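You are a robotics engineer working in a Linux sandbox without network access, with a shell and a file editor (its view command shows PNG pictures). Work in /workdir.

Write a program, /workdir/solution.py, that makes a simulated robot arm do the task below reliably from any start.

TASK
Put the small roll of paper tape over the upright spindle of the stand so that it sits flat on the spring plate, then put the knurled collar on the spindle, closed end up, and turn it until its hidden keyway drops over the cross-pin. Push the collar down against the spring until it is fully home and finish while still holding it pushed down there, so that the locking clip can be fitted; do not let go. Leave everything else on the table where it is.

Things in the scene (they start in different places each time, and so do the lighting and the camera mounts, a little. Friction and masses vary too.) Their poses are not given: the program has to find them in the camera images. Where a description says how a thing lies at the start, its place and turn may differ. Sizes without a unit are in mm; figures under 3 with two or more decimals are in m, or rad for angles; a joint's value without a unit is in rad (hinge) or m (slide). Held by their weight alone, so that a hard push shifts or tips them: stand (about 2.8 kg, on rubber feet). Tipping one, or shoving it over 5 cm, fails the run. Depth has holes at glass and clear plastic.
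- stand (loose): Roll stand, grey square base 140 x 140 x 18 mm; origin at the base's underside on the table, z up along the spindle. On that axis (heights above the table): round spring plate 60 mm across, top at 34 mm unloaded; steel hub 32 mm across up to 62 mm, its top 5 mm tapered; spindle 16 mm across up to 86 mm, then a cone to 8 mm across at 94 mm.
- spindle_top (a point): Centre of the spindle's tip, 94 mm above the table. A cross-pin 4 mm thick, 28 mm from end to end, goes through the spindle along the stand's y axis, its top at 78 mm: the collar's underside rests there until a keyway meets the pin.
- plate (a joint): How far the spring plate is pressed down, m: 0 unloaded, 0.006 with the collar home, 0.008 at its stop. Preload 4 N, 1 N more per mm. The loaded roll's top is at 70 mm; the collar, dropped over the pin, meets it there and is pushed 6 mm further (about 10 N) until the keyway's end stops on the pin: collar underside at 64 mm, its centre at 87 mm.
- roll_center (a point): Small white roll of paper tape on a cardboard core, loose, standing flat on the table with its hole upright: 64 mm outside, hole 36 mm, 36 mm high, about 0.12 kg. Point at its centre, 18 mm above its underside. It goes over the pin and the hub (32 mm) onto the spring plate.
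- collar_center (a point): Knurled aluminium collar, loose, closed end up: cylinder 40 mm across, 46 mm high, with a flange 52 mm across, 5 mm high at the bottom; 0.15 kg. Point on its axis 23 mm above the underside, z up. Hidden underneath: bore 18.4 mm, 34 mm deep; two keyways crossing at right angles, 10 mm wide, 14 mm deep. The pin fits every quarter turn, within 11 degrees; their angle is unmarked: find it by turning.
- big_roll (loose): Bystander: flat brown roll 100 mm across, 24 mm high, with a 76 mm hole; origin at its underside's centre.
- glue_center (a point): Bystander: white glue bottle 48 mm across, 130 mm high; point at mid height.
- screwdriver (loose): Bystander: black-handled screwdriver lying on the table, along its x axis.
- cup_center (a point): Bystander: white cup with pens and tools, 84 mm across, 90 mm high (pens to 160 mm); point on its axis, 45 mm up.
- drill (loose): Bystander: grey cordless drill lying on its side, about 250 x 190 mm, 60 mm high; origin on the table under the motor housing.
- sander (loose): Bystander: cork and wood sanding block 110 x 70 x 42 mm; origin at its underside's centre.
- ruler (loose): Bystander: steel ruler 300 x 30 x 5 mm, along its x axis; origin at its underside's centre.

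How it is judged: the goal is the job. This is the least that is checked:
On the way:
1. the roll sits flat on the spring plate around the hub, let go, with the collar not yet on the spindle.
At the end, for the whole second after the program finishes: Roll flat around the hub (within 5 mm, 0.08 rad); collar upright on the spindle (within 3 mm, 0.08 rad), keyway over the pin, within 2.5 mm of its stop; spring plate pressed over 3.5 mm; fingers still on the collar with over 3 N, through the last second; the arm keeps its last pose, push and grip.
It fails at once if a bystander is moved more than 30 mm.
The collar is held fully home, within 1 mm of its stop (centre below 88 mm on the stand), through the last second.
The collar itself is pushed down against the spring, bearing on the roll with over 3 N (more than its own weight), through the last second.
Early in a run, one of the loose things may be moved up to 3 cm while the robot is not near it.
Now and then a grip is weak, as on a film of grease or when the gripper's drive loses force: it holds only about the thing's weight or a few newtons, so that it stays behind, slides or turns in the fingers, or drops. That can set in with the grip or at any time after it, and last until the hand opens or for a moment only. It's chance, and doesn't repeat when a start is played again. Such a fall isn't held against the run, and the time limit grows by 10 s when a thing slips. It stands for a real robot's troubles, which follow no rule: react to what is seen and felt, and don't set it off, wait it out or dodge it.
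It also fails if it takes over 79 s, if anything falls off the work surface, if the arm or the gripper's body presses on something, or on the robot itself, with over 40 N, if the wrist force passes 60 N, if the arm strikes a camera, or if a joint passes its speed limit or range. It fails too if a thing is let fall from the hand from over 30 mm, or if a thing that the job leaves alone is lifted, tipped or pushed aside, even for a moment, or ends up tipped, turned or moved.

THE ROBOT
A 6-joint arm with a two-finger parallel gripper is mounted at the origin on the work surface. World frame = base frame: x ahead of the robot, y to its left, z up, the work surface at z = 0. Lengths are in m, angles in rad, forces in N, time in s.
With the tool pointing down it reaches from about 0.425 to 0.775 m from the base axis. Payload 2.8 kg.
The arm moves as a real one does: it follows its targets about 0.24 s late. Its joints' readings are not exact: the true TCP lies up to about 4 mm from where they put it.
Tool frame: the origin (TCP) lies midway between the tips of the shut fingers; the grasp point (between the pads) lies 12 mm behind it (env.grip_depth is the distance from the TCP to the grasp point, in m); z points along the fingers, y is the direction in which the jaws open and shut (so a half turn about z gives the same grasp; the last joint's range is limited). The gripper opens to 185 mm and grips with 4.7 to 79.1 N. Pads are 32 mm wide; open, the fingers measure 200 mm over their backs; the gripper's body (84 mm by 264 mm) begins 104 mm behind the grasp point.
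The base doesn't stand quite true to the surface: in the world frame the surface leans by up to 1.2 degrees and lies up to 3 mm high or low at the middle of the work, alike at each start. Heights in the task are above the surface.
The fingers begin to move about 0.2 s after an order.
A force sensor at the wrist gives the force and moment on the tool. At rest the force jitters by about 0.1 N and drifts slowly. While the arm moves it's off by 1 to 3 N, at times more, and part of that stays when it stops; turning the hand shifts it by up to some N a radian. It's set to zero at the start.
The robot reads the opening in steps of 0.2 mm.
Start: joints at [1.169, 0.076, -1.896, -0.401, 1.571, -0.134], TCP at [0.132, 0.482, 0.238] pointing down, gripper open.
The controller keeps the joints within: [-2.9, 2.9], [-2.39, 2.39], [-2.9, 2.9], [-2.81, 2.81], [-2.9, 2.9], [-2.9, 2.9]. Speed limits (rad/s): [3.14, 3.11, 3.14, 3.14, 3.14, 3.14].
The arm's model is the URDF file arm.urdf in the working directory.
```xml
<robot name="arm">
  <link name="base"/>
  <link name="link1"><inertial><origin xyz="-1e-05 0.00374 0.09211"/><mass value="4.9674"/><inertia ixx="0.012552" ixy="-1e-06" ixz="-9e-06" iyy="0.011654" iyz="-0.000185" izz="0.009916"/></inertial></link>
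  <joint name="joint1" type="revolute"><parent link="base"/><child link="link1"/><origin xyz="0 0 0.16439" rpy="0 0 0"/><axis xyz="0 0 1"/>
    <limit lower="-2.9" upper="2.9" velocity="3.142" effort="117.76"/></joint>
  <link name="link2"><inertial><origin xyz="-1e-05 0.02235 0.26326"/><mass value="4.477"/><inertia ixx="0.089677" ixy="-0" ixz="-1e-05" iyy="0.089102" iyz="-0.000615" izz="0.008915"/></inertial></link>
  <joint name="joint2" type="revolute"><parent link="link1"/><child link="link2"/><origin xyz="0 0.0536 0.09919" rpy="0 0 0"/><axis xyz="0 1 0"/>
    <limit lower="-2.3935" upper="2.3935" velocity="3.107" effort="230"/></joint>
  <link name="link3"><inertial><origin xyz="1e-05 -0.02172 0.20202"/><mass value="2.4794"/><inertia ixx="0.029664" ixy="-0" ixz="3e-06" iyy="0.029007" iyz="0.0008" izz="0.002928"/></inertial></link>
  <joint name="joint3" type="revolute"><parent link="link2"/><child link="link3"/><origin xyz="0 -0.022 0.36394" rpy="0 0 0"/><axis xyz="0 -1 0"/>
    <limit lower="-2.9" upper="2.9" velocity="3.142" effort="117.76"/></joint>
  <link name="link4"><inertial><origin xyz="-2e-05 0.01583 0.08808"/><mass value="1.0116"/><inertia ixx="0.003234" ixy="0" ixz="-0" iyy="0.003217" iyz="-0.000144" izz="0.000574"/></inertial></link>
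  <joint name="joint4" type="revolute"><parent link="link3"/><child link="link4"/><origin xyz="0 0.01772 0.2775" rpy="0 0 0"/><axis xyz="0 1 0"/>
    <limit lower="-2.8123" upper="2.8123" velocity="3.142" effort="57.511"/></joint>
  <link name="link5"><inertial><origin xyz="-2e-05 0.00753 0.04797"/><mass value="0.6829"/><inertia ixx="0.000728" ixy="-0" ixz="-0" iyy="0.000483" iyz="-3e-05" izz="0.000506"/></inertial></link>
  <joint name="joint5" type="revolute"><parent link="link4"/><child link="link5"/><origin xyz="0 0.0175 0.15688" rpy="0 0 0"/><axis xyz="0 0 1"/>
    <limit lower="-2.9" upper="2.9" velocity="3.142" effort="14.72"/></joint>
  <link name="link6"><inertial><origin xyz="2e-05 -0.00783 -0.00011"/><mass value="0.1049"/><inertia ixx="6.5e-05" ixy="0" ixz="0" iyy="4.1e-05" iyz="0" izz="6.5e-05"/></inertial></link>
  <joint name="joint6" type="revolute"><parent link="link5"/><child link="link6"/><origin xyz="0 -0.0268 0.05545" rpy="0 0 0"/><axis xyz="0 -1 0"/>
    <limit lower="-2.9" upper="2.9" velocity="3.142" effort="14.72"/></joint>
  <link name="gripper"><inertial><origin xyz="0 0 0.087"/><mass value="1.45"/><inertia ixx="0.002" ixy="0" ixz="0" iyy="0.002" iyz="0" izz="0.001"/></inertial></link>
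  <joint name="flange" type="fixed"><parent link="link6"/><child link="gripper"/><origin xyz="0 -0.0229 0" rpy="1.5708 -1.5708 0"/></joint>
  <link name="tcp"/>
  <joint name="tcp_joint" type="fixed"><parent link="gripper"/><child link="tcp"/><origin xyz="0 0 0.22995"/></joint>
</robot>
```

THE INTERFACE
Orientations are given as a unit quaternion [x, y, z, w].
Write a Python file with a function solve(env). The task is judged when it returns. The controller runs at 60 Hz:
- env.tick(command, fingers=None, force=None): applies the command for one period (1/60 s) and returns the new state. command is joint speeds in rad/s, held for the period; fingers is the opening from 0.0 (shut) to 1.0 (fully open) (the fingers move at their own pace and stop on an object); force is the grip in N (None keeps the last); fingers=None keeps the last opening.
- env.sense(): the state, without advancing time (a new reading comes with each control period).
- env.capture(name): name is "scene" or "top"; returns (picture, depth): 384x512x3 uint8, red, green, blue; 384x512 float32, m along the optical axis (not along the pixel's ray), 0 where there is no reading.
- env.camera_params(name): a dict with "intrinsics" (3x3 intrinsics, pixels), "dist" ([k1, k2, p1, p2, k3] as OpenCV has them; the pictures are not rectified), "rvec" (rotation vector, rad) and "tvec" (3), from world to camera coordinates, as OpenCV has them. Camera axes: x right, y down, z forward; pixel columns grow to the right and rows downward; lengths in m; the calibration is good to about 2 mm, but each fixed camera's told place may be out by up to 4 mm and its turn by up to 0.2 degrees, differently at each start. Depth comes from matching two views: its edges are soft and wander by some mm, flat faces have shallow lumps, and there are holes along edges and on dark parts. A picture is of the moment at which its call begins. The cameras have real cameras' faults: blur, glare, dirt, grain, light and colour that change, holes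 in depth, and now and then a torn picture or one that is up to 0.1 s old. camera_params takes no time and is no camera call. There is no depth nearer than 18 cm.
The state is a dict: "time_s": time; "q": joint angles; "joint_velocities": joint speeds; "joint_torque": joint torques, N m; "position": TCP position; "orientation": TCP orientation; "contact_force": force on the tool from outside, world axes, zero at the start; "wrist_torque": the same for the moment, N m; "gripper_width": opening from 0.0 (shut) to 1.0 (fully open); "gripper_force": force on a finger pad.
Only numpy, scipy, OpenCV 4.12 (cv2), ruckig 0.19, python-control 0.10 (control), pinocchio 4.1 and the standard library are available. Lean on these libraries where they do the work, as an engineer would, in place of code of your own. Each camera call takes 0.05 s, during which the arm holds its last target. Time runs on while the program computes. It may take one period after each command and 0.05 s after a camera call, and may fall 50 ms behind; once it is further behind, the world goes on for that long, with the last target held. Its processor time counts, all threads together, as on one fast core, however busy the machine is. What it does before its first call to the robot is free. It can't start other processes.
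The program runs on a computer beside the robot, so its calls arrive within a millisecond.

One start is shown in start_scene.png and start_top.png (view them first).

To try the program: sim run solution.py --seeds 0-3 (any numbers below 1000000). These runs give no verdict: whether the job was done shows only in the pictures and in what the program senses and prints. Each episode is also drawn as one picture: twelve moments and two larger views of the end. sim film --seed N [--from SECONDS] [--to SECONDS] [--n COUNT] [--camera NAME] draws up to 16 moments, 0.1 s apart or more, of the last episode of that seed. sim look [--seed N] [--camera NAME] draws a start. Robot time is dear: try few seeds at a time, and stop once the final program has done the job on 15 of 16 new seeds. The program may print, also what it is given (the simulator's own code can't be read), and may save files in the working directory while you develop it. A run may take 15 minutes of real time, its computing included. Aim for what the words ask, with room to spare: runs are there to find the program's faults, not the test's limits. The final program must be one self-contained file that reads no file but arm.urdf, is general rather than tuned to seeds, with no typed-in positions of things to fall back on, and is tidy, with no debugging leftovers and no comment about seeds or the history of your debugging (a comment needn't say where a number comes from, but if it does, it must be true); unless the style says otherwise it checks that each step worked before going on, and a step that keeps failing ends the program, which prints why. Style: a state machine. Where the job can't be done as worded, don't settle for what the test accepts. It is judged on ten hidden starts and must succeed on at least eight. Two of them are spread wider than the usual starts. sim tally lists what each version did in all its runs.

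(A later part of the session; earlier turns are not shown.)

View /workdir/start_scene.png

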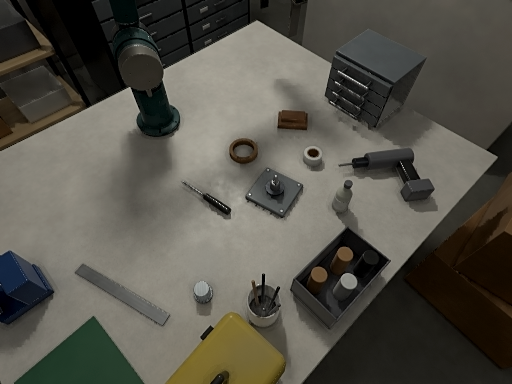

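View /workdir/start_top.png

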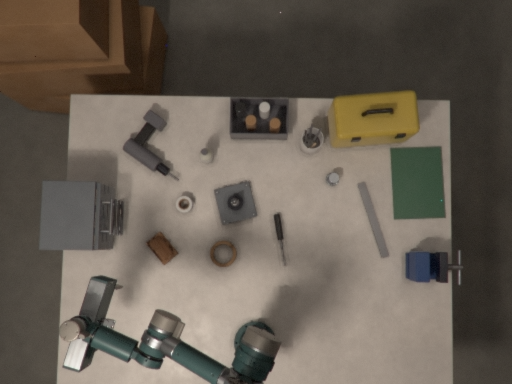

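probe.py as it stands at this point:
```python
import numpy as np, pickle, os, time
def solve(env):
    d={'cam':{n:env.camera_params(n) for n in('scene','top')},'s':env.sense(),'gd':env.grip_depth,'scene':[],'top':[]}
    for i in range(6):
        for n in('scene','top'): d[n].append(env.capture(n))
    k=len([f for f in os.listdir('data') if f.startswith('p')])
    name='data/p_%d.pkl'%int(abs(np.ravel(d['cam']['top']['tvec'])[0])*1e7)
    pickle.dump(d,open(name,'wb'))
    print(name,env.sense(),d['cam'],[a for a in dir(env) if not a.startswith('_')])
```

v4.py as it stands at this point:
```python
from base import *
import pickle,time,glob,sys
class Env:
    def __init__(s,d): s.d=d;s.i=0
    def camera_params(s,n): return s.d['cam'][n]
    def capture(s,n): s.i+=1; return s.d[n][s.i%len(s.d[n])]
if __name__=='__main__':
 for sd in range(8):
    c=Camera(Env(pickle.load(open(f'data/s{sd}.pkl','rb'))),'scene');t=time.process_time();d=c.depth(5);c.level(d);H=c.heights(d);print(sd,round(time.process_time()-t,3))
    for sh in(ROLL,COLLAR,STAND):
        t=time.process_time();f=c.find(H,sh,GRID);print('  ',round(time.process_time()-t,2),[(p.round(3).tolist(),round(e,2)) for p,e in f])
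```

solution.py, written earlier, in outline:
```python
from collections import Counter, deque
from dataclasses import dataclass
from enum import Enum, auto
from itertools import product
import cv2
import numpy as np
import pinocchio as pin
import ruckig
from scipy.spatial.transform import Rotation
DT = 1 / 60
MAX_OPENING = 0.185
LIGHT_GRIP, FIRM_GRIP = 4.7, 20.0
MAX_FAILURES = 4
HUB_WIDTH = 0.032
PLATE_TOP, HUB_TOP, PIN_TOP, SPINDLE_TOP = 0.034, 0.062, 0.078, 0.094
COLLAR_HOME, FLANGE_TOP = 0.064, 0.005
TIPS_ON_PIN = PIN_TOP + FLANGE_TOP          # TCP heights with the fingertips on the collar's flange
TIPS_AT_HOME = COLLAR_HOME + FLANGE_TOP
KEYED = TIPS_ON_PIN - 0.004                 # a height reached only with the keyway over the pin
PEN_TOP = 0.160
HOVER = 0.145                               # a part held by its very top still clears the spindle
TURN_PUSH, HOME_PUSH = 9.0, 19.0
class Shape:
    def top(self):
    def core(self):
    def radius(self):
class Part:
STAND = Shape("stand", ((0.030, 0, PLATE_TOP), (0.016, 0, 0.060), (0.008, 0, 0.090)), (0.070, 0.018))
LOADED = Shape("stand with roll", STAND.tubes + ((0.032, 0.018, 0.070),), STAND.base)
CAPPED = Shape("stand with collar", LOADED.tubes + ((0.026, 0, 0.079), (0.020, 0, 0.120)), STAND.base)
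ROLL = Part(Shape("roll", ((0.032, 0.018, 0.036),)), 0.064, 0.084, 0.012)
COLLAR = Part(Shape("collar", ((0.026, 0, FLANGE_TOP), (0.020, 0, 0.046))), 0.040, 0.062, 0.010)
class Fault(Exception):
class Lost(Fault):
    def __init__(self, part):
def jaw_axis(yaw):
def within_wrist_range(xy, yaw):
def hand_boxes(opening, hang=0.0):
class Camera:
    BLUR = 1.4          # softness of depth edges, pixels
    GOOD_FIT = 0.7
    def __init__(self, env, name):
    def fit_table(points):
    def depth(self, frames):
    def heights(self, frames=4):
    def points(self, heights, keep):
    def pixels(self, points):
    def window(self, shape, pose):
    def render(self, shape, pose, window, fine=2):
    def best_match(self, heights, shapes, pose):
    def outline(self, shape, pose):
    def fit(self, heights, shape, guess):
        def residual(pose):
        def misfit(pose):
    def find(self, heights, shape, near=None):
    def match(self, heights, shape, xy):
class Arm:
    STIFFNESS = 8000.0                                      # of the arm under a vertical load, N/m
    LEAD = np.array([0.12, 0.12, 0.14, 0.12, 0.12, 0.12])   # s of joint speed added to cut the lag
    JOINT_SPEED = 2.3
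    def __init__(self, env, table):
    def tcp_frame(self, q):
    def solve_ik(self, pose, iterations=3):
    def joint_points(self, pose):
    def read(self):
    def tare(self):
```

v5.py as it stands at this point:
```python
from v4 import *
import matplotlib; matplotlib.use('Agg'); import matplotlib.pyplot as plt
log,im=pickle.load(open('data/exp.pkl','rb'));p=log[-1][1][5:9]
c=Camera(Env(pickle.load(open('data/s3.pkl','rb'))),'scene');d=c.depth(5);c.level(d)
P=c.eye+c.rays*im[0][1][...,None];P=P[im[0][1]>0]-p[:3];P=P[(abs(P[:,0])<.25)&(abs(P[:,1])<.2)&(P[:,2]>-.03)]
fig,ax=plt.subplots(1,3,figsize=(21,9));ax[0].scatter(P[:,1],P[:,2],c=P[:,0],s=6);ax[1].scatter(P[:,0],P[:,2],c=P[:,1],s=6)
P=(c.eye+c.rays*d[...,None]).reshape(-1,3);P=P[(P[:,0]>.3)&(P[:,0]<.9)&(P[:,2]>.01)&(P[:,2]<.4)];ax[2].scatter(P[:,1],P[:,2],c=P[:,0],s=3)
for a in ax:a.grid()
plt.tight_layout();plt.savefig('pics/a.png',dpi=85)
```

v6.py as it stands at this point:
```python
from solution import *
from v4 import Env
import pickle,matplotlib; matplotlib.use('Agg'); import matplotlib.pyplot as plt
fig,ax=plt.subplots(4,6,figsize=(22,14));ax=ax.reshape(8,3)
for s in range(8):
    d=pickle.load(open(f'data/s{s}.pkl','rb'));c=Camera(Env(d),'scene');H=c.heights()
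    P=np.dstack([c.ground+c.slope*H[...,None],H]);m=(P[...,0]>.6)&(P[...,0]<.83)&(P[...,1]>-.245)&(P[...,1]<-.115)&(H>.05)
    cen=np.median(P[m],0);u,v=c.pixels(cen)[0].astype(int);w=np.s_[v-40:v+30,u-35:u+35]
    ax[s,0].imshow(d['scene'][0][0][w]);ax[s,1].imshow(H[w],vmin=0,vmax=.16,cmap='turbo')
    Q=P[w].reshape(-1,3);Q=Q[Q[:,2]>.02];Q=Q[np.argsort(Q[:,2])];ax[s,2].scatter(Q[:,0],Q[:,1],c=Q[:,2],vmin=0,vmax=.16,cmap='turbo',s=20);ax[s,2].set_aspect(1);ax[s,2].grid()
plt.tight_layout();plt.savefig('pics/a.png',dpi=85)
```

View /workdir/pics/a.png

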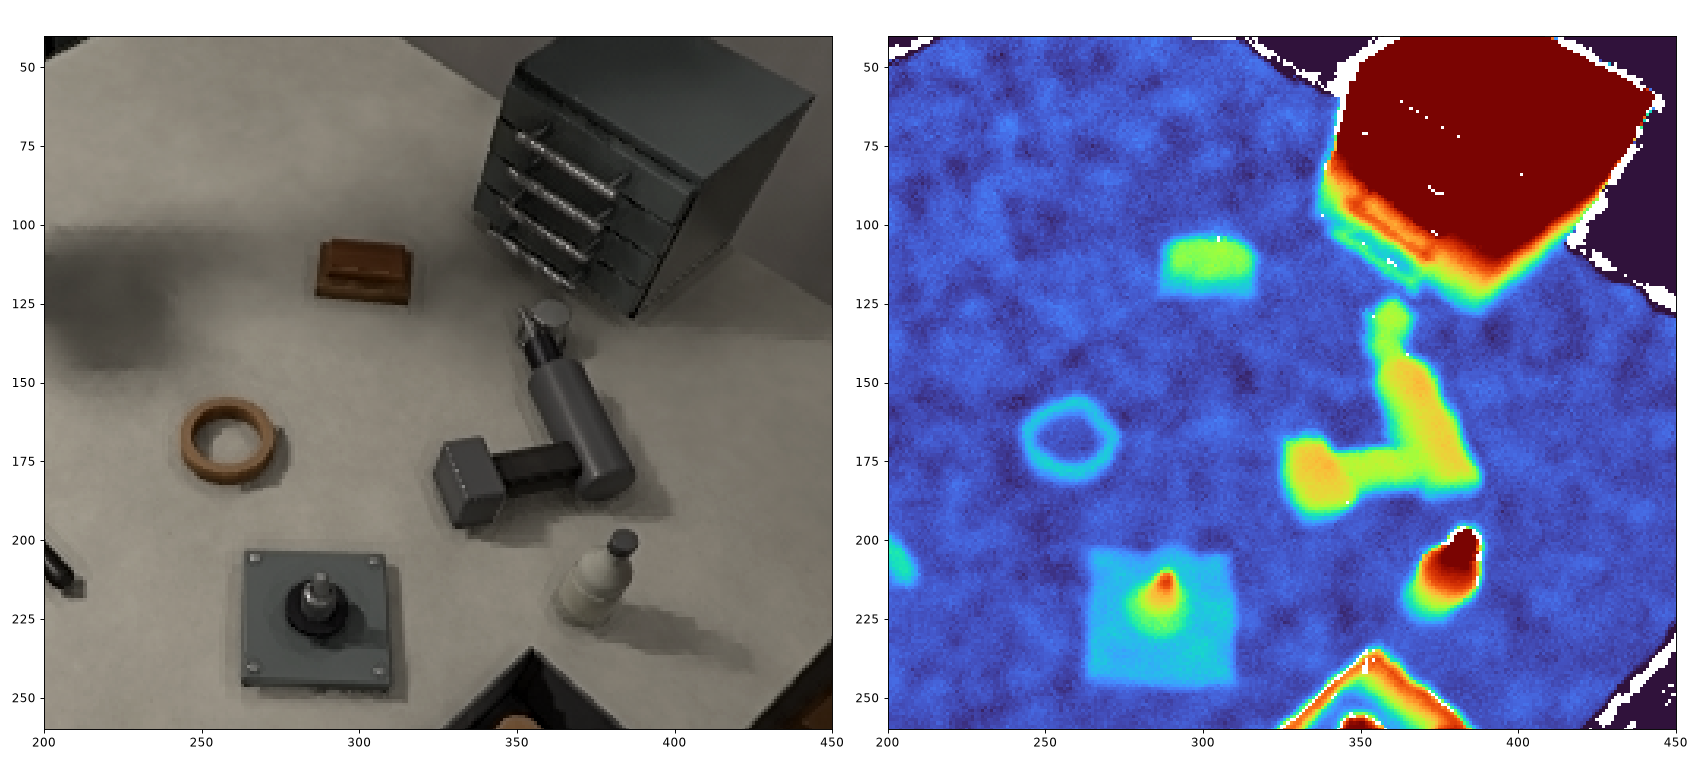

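```bash
cd /workdir; sed -i "s/name='data\/p_%d.pkl'.*/name='data\/p_%04d.pkl'%(int(abs(np.ravel(d['cam']['scene']['tvec'])[0])*1e7)%10000)/; s/print(name,.*/print(name)/" probe.py; sim run probe.py --seeds 11 | grep data; mv data/p_7692.pkl data/s11.pkl; cat > v7.py <<'E'
from solution import *
from v4 import Env
import pickle,matplotlib; matplotlib.use('Agg'); import matplotlib.pyplot as plt
d=pickle.load(open('data/s11.pkl','rb'));fig,ax=plt.subplots(2,3,figsize=(21,14))
for i,n in enumerate(('scene','top')):
    c=Camera(Env(d),n);H=c.heights(6)
    if i:c.BLUR=2.1
    print(n,c.find(H,COLLAR.shape),c.find(H,COLLAR.shape,np.array([.55,.45,0])),c.find(H,ROLL.shape))
    u,v=c.pixels([.55,.43,.03])[0].astype(int);w=np.s_[v-40:v+40,u-40:u+40]
    ax[i,0].imshow(d[n][0][0][w]);ax[i,1].imshow(H[w],vmin=-.01,vmax=.08,cmap='turbo')
    Q=c.points(H,H>.01);Q=Q[np.argsort(Q[:,2])];a=ax[i,2];a.scatter(Q[:,0],Q[:,1],c=Q[:,2],vmin=-.01,vmax=.08,cmap='turbo',s=25);a.set_aspect(1);a.grid();a.set_xlim(.4,.7);a.set_ylim(.3,.6)
plt.tight_layout();plt.savefig('pics/a.png',dpi=85)
E
python v7.py
```

View /workdir/pics/a.png

```text
    data/p_7692.pkl
scene (1.1434285640716553, array([0.31063304, 0.34982698, 0.        ])) (1.064609169960022, array([0.52906894, 0.45120564, 0.        ])) (0.318442702293396, array([ 0.52256715, -0.36544684,  0.        ]))
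top (0.7674521803855896, array([0.52434448, 0.46058464, 0.        ])) (0.8101480007171631, array([0.52446759, 0.46064247, 0.        ])) (0.7429758906364441, array([ 0.51987854, -0.35929219,  0.        ]))
```

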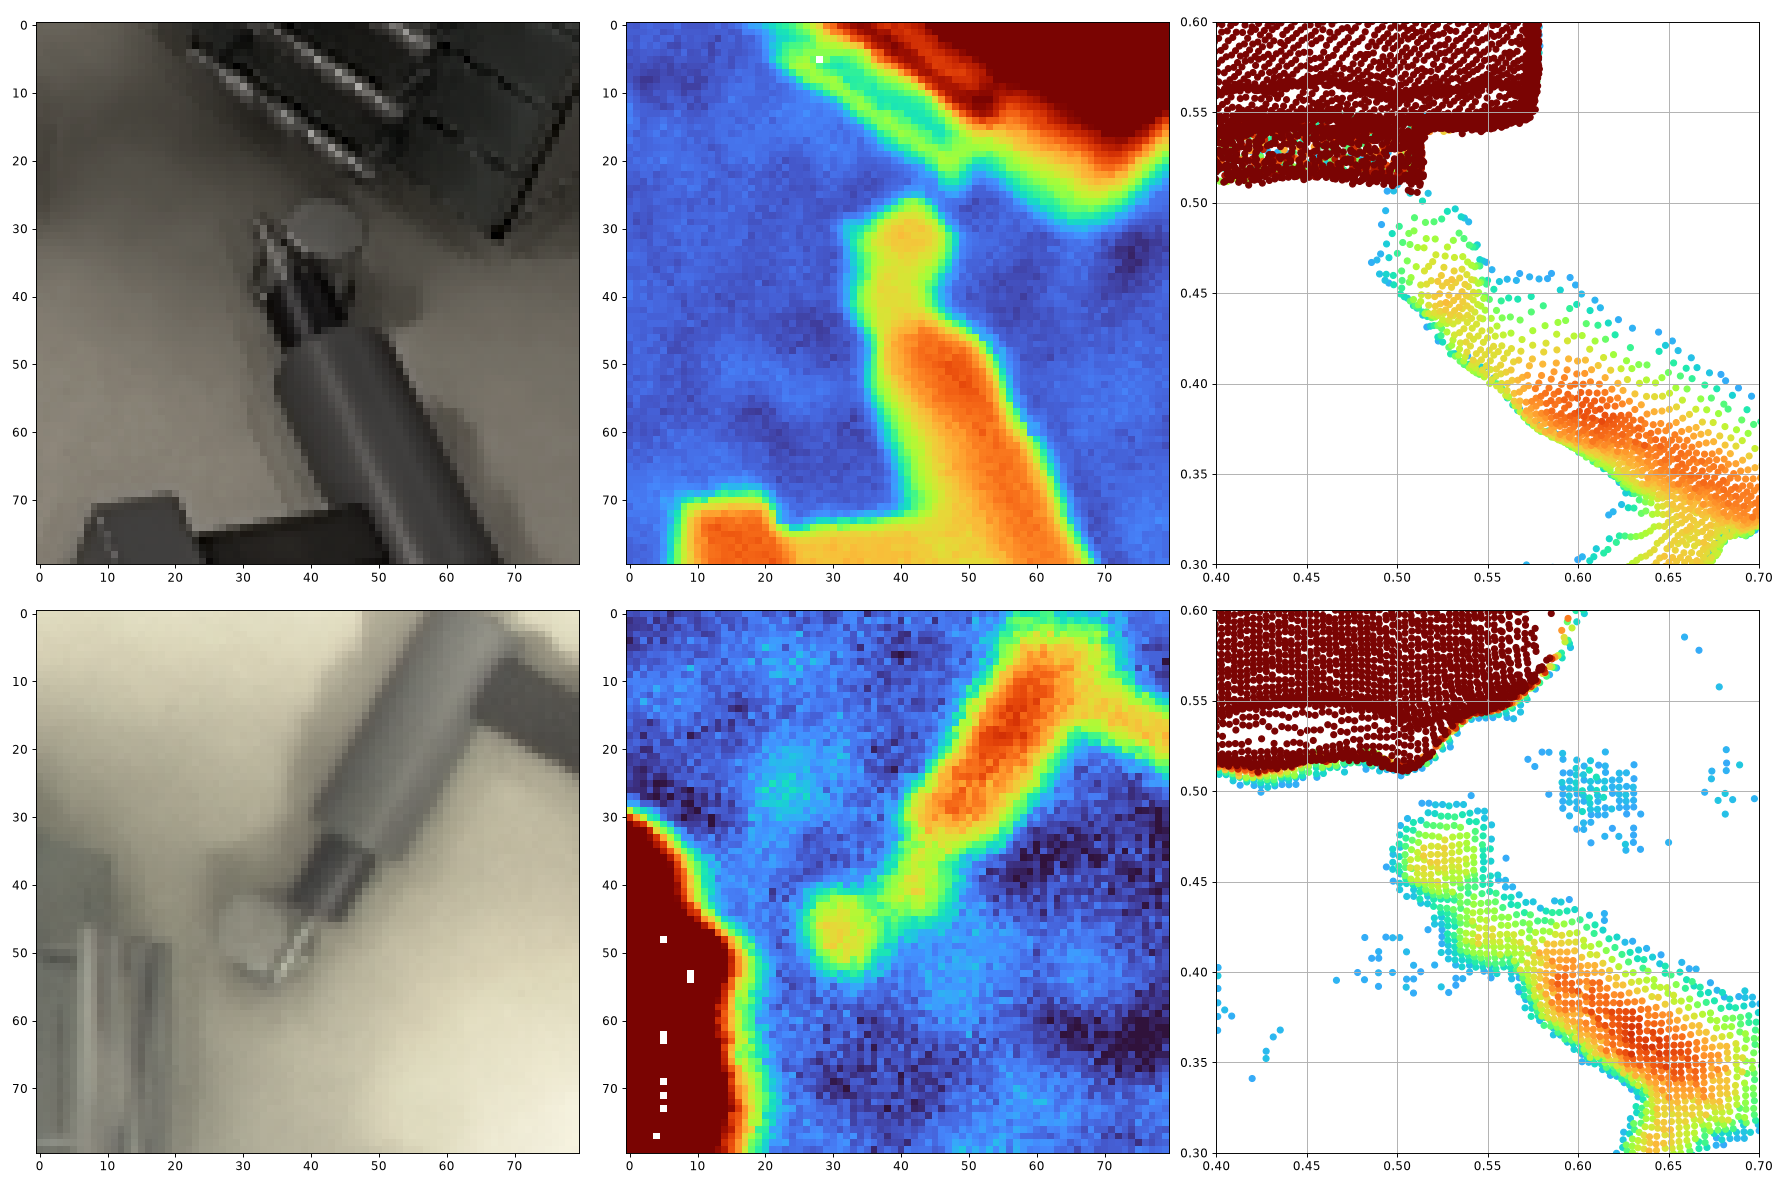

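```bash
cd /workdir; for s in $(seq 14 61); do f=$(sim look --seed $s --camera top | awk '{print $2}'); cp $f data/top_$s.png; done; python - <<'E'
import cv2,numpy as np
for k,r in enumerate((range(14,38),range(38,62))):
    ims=[]
    for s in r:
        i=cv2.resize(cv2.imread(f'data/top_{s}.png')[95:295,95:415],None,fx=1.45,fy=1.45,interpolation=cv2.INTER_CUBIC);cv2.putText(i,str(s),(5,20),0,.7,(0,0,255),2);ims.append(i)
    cv2.imwrite(f'pics/m{k}.png',np.vstack([np.hstack(ims[i:i+4]) for i in range(0,24,4)]))
E
```

View /workdir/pics/m0.png

View /workdir/pics/m1.png

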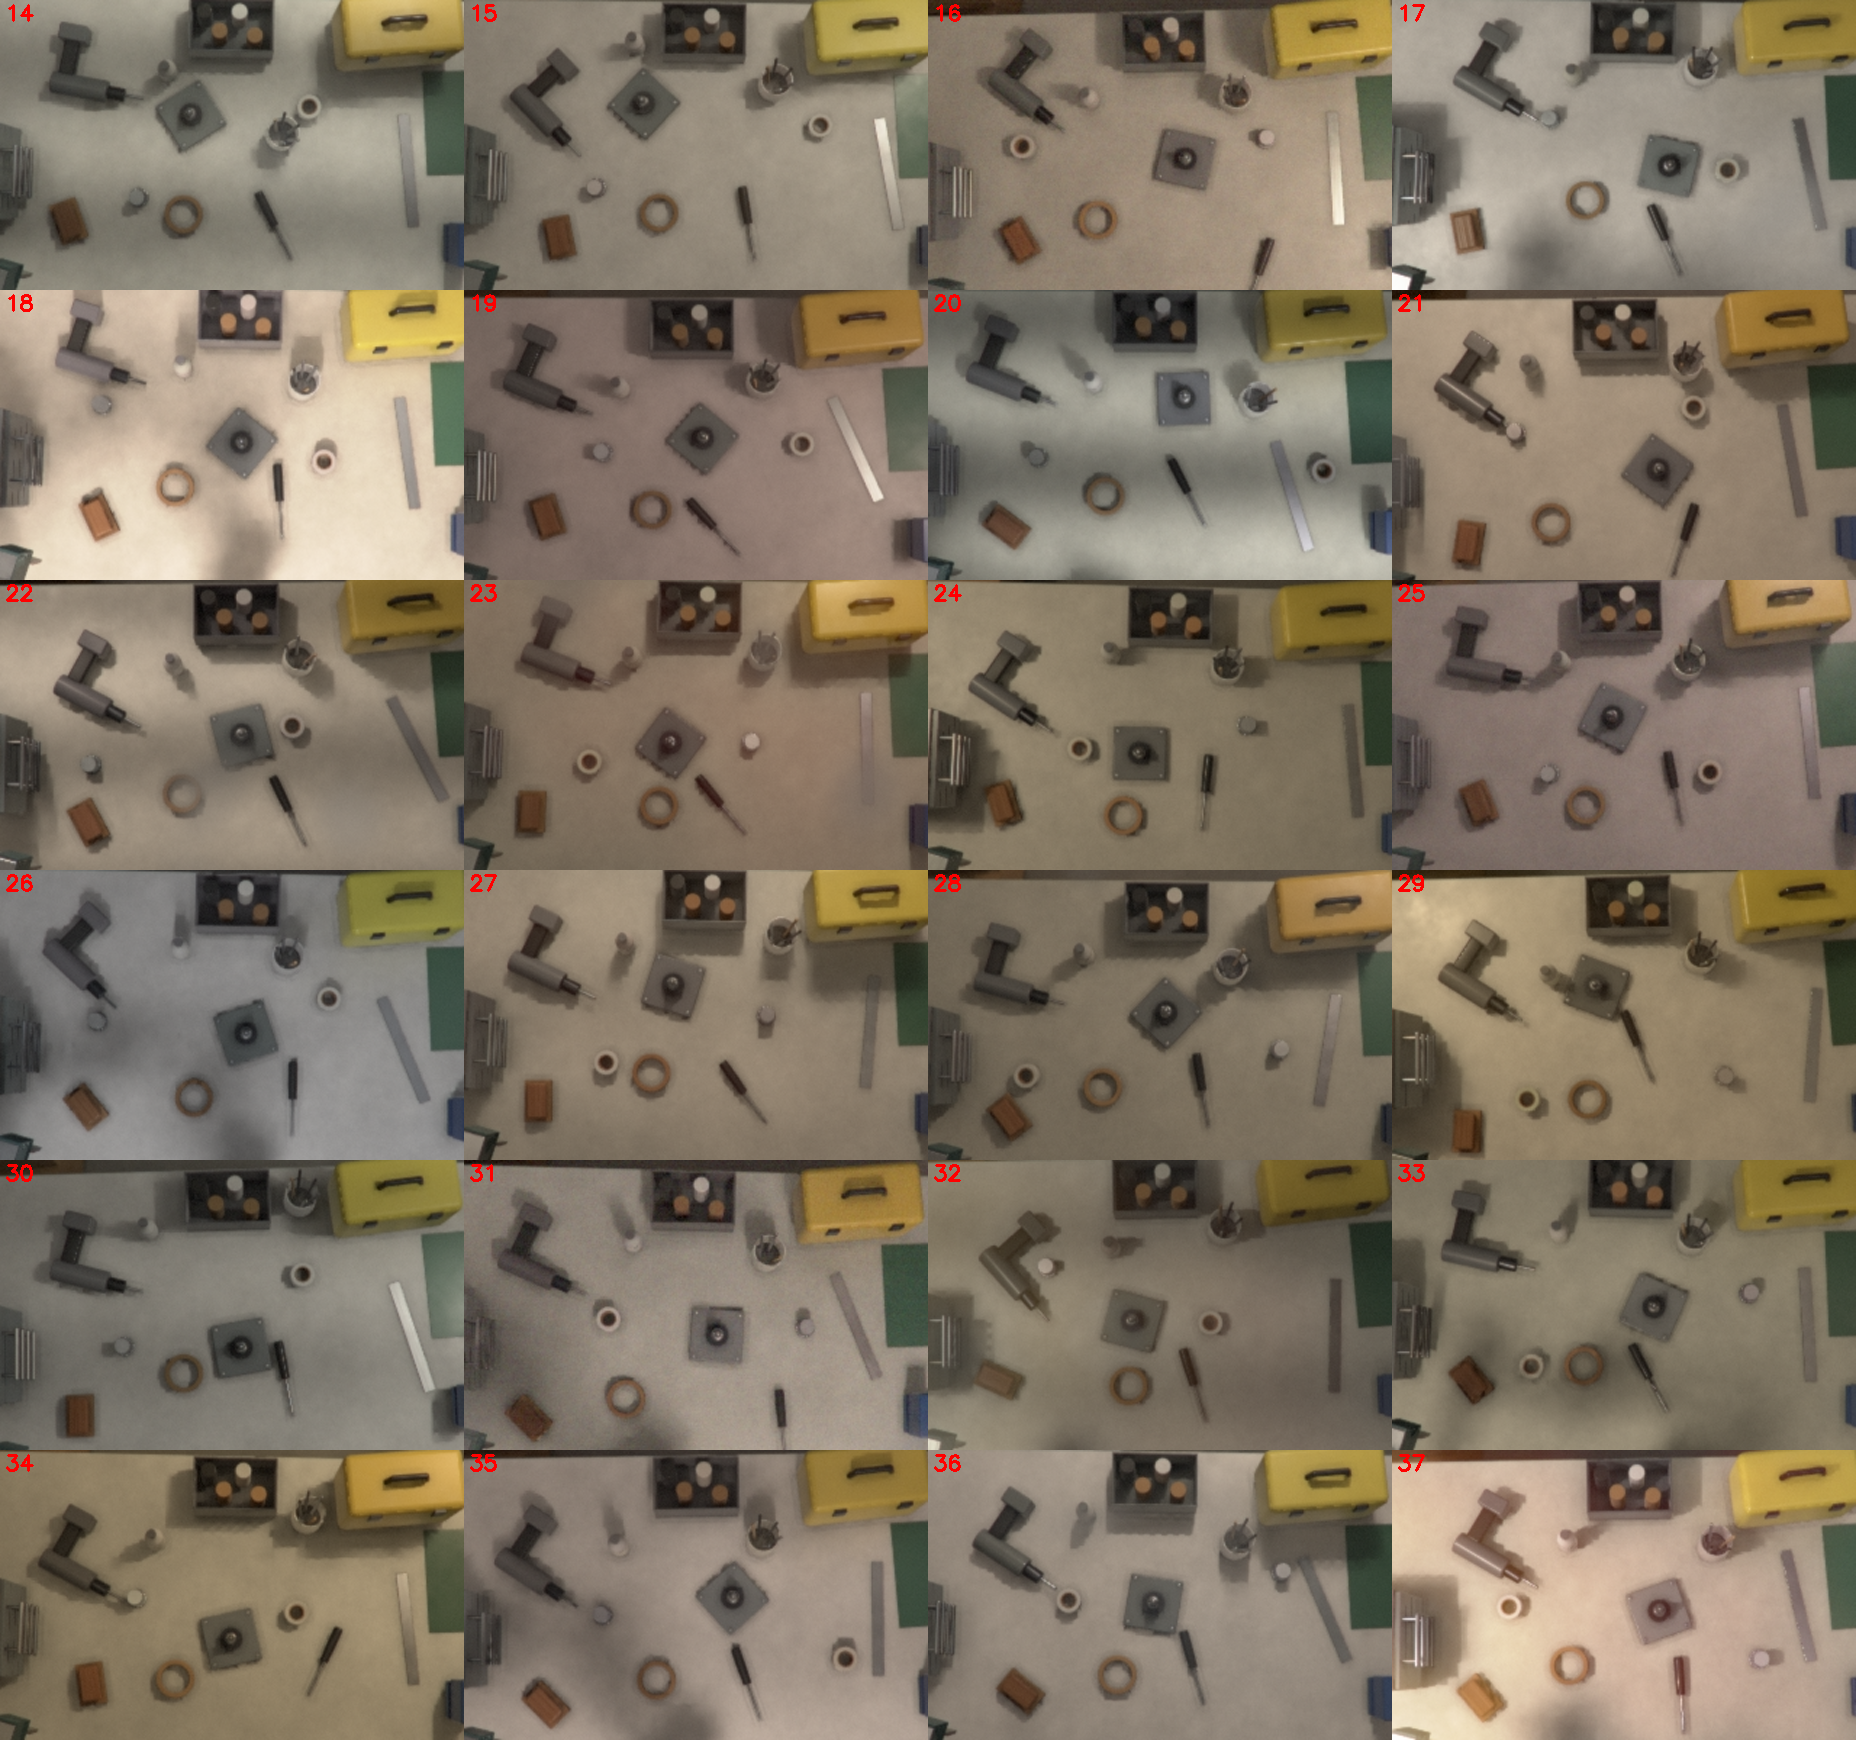

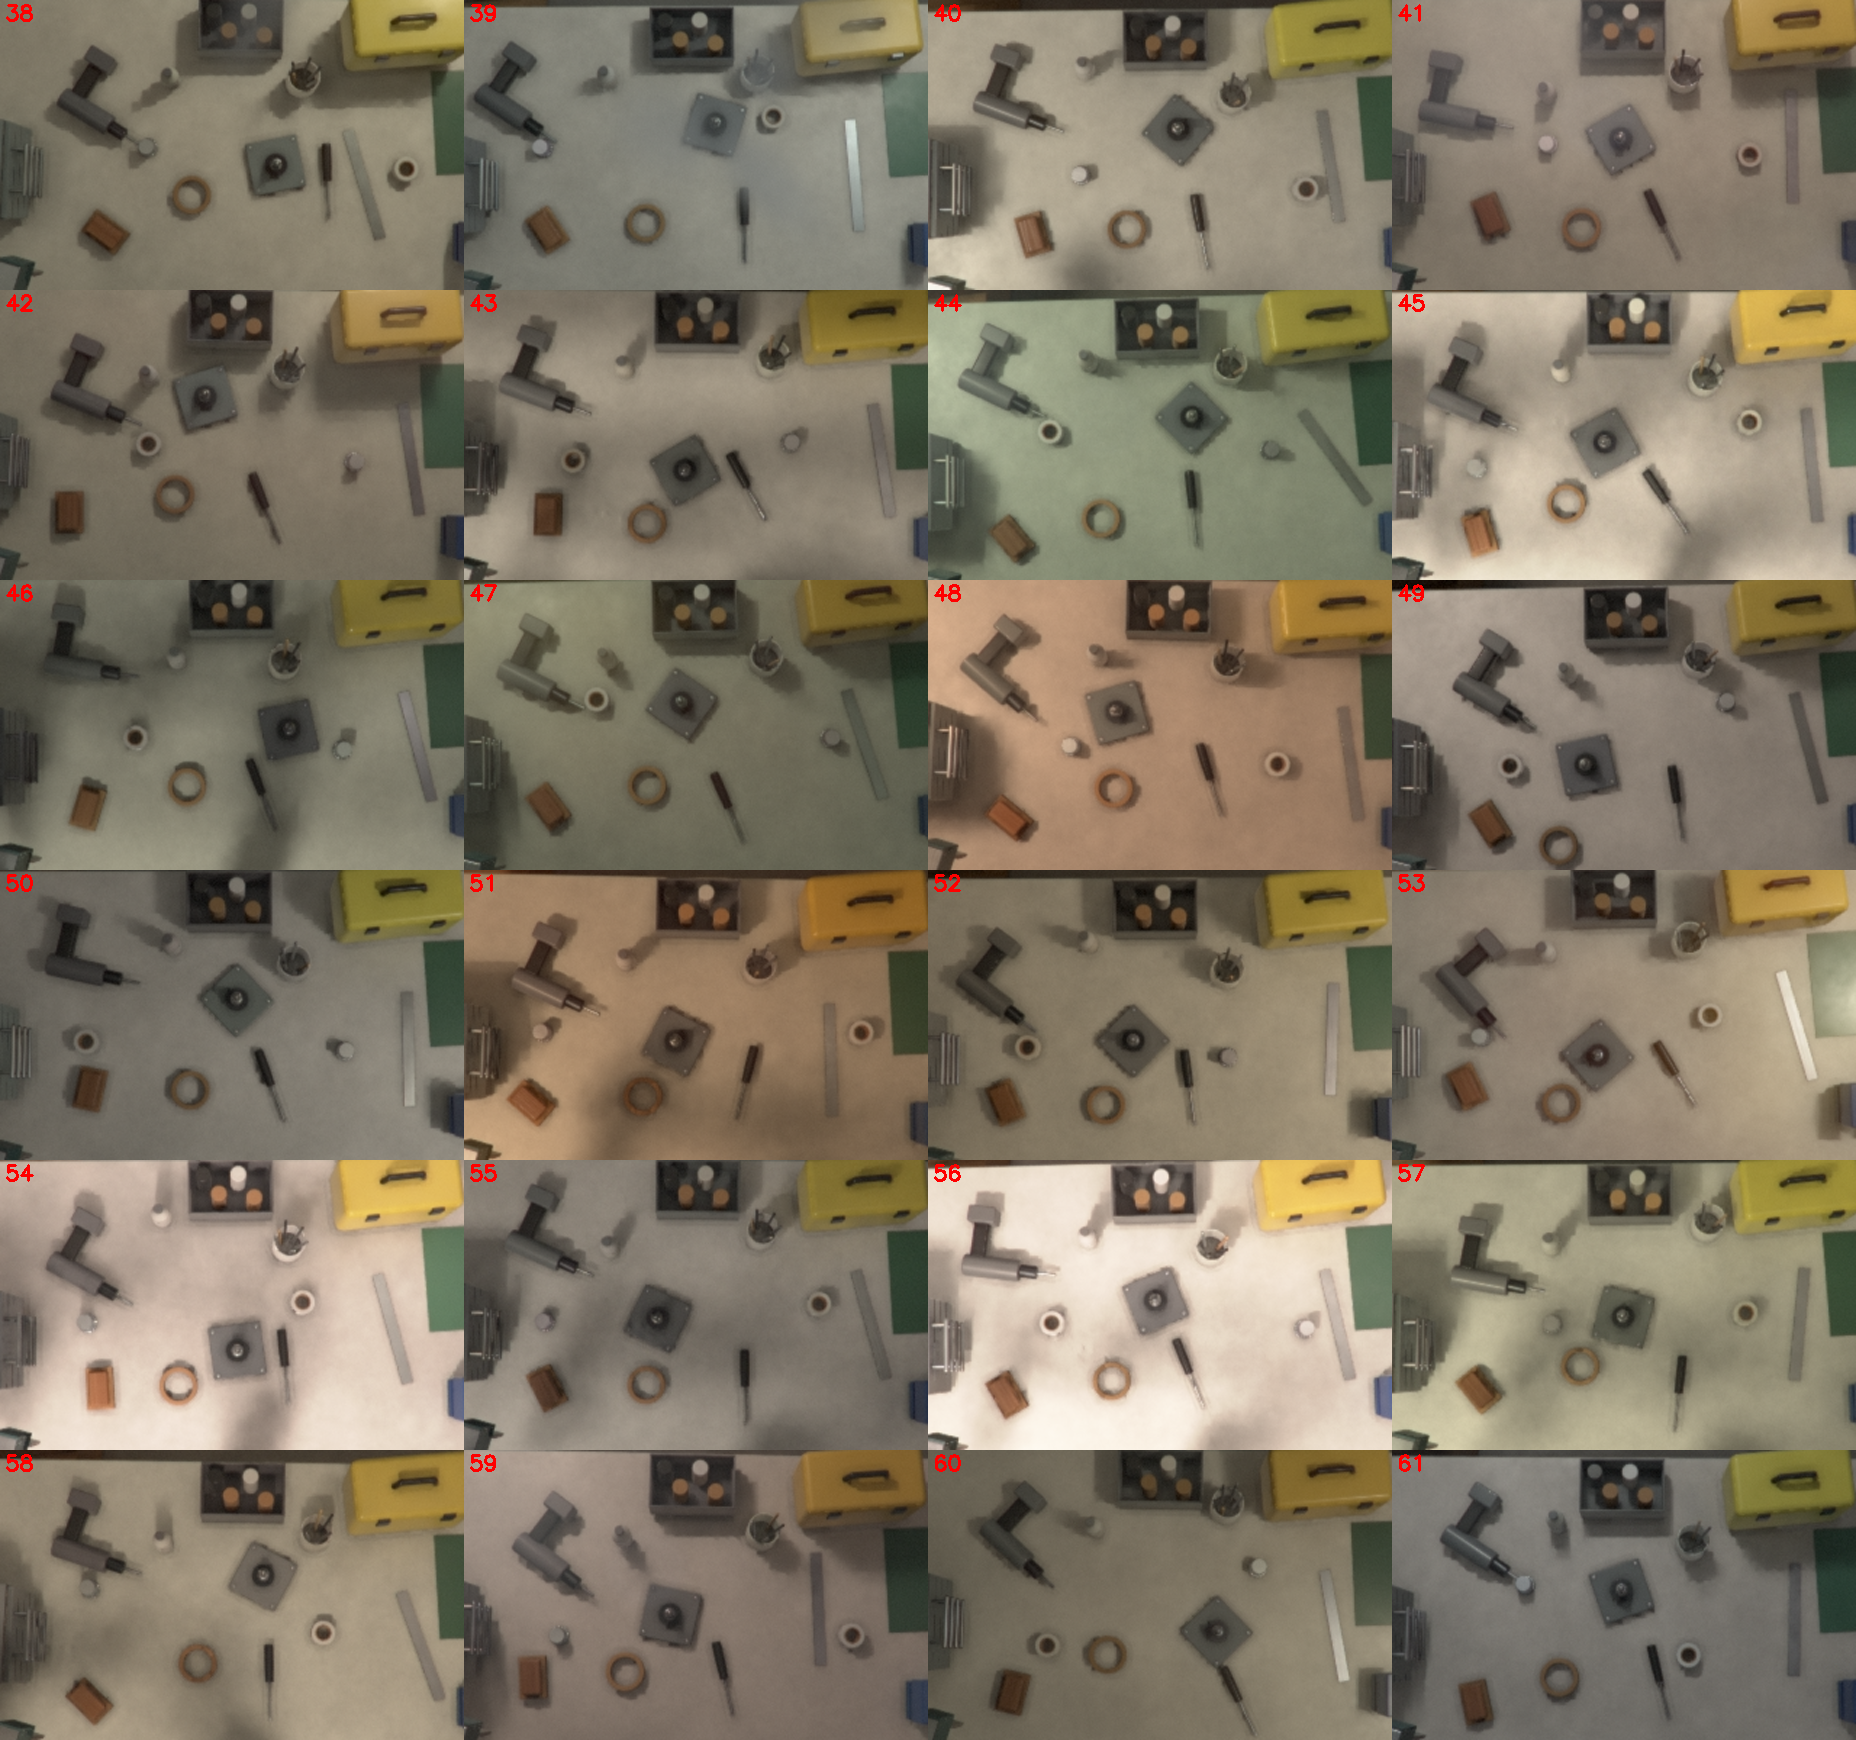

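```bash
cd /workdir; for s in 14 17 18 21 22 26 27 29 32 34 36 38 39 40 44 47 52 53 58 61; do f=$(sim run probe.py --seeds $s | grep data/p_); mv $f data/s$s.pkl; done; cat > v8.py <<'E'
from solution import *
from v4 import Env
import pickle,matplotlib; matplotlib.use('Agg'); import matplotlib.pyplot as plt
S=[11,14,17,18,21,22,26,27,29,32,34,36,38,39,40,44,47,52,53,58,61]
fig,ax=plt.subplots(7,6,figsize=(19,21));ax=ax.reshape(-1,2)
for k,s in enumerate(S):
    d=pickle.load(open(f'data/s{s}.pkl','rb'));out=[]
    for i,n in enumerate(('scene','top')):
        c=Camera(Env(d),n);H=c.heights(4)
        if i:c.BLUR=2.1
        out.append([c.find(H,x) for x in (ROLL.shape,COLLAR.shape)]);
        if i==0:out[0].append(c.find(H,STAND))
        out[i].append(c)
    print(s,[[(round(e,2),(p[:2]*1e3).round().tolist()) for e,p in o[:-1]] for o in out])
    p=max(out[1][:2],key=lambda f:f[1][1])[1] if s not in(14,22,40) else out[0][0][1]
    for i,n in enumerate(('scene','top')):
        u,v=out[i][-1].pixels([*p[:2],.03])[0].astype(int);ax[k,i].imshow(np.mean([x[0] for x in d[n]],0)[v-28:v+28,u-28:u+28]/200,interpolation='bicubic');ax[k,i].set_title(s);ax[k,i].axis('off')
plt.tight_layout();plt.savefig('pics/a.png',dpi=85)
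E
python v8.py 2>&1 | grep -v Clipping
```

View /workdir/pics/a.png

```text
11 [[(0.39, [522.0, -366.0]), (1.17, [310.0, 350.0]), (0.22, [614.0, 17.0])], [(0.71, [628.0, -28.0]), (0.81, [526.0, 462.0])]]
14 [[(0.25, [650.0, -204.0]), (0.24, [402.0, 238.0]), (0.16, [623.0, 105.0])], [(0.68, [646.0, -199.0]), (0.46, [398.0, 240.0])]]
17 [[(0.22, [497.0, -255.0]), (0.37, [626.0, 218.0]), (0.23, [507.0, -101.0])], [(0.57, [491.0, -247.0]), (0.52, [620.0, 225.0])]]
18 [[(0.2, [480.0, -226.0]), (0.23, [622.0, 369.0]), (0.21, [527.0, -9.0])], [(0.77, [476.0, -220.0]), (0.51, [617.0, 364.0])]]
21 [[(0.3, [644.0, -201.0]), (0.32, [587.0, 267.0]), (0.24, [483.0, -106.0])], [(0.69, [645.0, -197.0]), (0.84, [594.0, 278.0])]]
22 [[(0.25, [555.0, -139.0]), (0.24, [458.0, 388.0]), (0.2, [532.0, -7.0])], [(0.54, [555.0, -138.0]), (0.79, [462.0, 379.0])]]
26 [[(0.33, [609.0, -242.0]), (0.4, [535.0, 369.0]), (0.29, [511.0, -26.0])], [(0.8, [604.0, -242.0]), (0.61, [533.0, 373.0])]]
27 [[(0.35, [418.0, 252.0]), (0.37, [553.0, -170.0]), (0.18, [626.0, 82.0])], [(0.65, [420.0, 242.0]), (0.55, [551.0, -174.0])]]
29 [[(0.33, [356.0, 274.0]), (0.32, [405.0, -242.0]), (0.18, [647.0, 88.0])], [(0.5, [353.0, 275.0]), (0.8, [402.0, -239.0])]]
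32 [[(0.26, [494.0, -135.0]), (0.28, [651.0, 290.0]), (0.17, [505.0, 69.0])], [(0.56, [491.0, -128.0]), (0.59, [648.0, 298.0])]]
34 [[(0.28, [521.0, -167.0]), (0.25, [552.0, 261.0]), (0.16, [449.0, 5.0])], [(0.72, [522.0, -175.0]), (0.53, [550.0, 252.0])]]
36 [[(0.34, [541.0, 222.0]), (0.27, [623.0, -337.0]), (0.15, [538.0, 2.0])], [(0.55, [539.0, 218.0]), (0.67, [625.0, -335.0])]]
38 [[(0.39, [488.0, -444.0]), (0.2, [534.0, 237.0]), (0.23, [491.0, -105.0])], [(0.59, [495.0, -437.0]), (0.67, [537.0, 239.0])]]
39 [[(0.29, [640.0, -213.0]), (0.42, [568.0, 404.0]), (0.19, [622.0, -56.0])], [(0.63, [642.0, -221.0]), (0.79, [426.0, -140.0])]]
40 [[(0.28, [458.0, -359.0]), (0.31, [502.0, 229.0]), (0.24, [620.0, -29.0])], [(0.75, [449.0, -367.0]), (0.74, [488.0, 223.0])]]
44 [[(0.49, [596.0, 285.0]), (0.29, [533.0, -291.0]), (0.19, [622.0, -84.0])], [(0.61, [592.0, 290.0]), (0.71, [530.0, -288.0])]]
47 [[(0.42, [622.0, 260.0]), (0.17, [508.0, -347.0]), (0.2, [609.0, 42.0])], [(0.7, [628.0, 267.0]), (0.66, [517.0, -330.0])]]
52 [[(0.36, [492.0, 341.0]), (0.25, [460.0, -187.0]), (0.19, [506.0, 64.0])], [(0.66, [494.0, 338.0]), (0.73, [462.0, -192.0])]]
53 [[(0.3, [539.0, -238.0]), (0.92, [499.0, 361.0]), (0.19, [442.0, 56.0])], [(0.49, [543.0, -248.0]), (0.95, [493.0, 346.0])]]
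58 [[(0.27, [485.0, -220.0]), (0.4, [593.0, 402.0]), (0.24, [633.0, -61.0])], [(0.57, [494.0, -213.0]), (0.79, [595.0, 403.0])]]
61 [[(0.26, [418.0, -172.0]), (0.3, [603.0, 261.0]), (0.2, [586.0, 5.0])], [(0.74, [416.0, -170.0]), (0.58, [599.0, 255.0])]]
```

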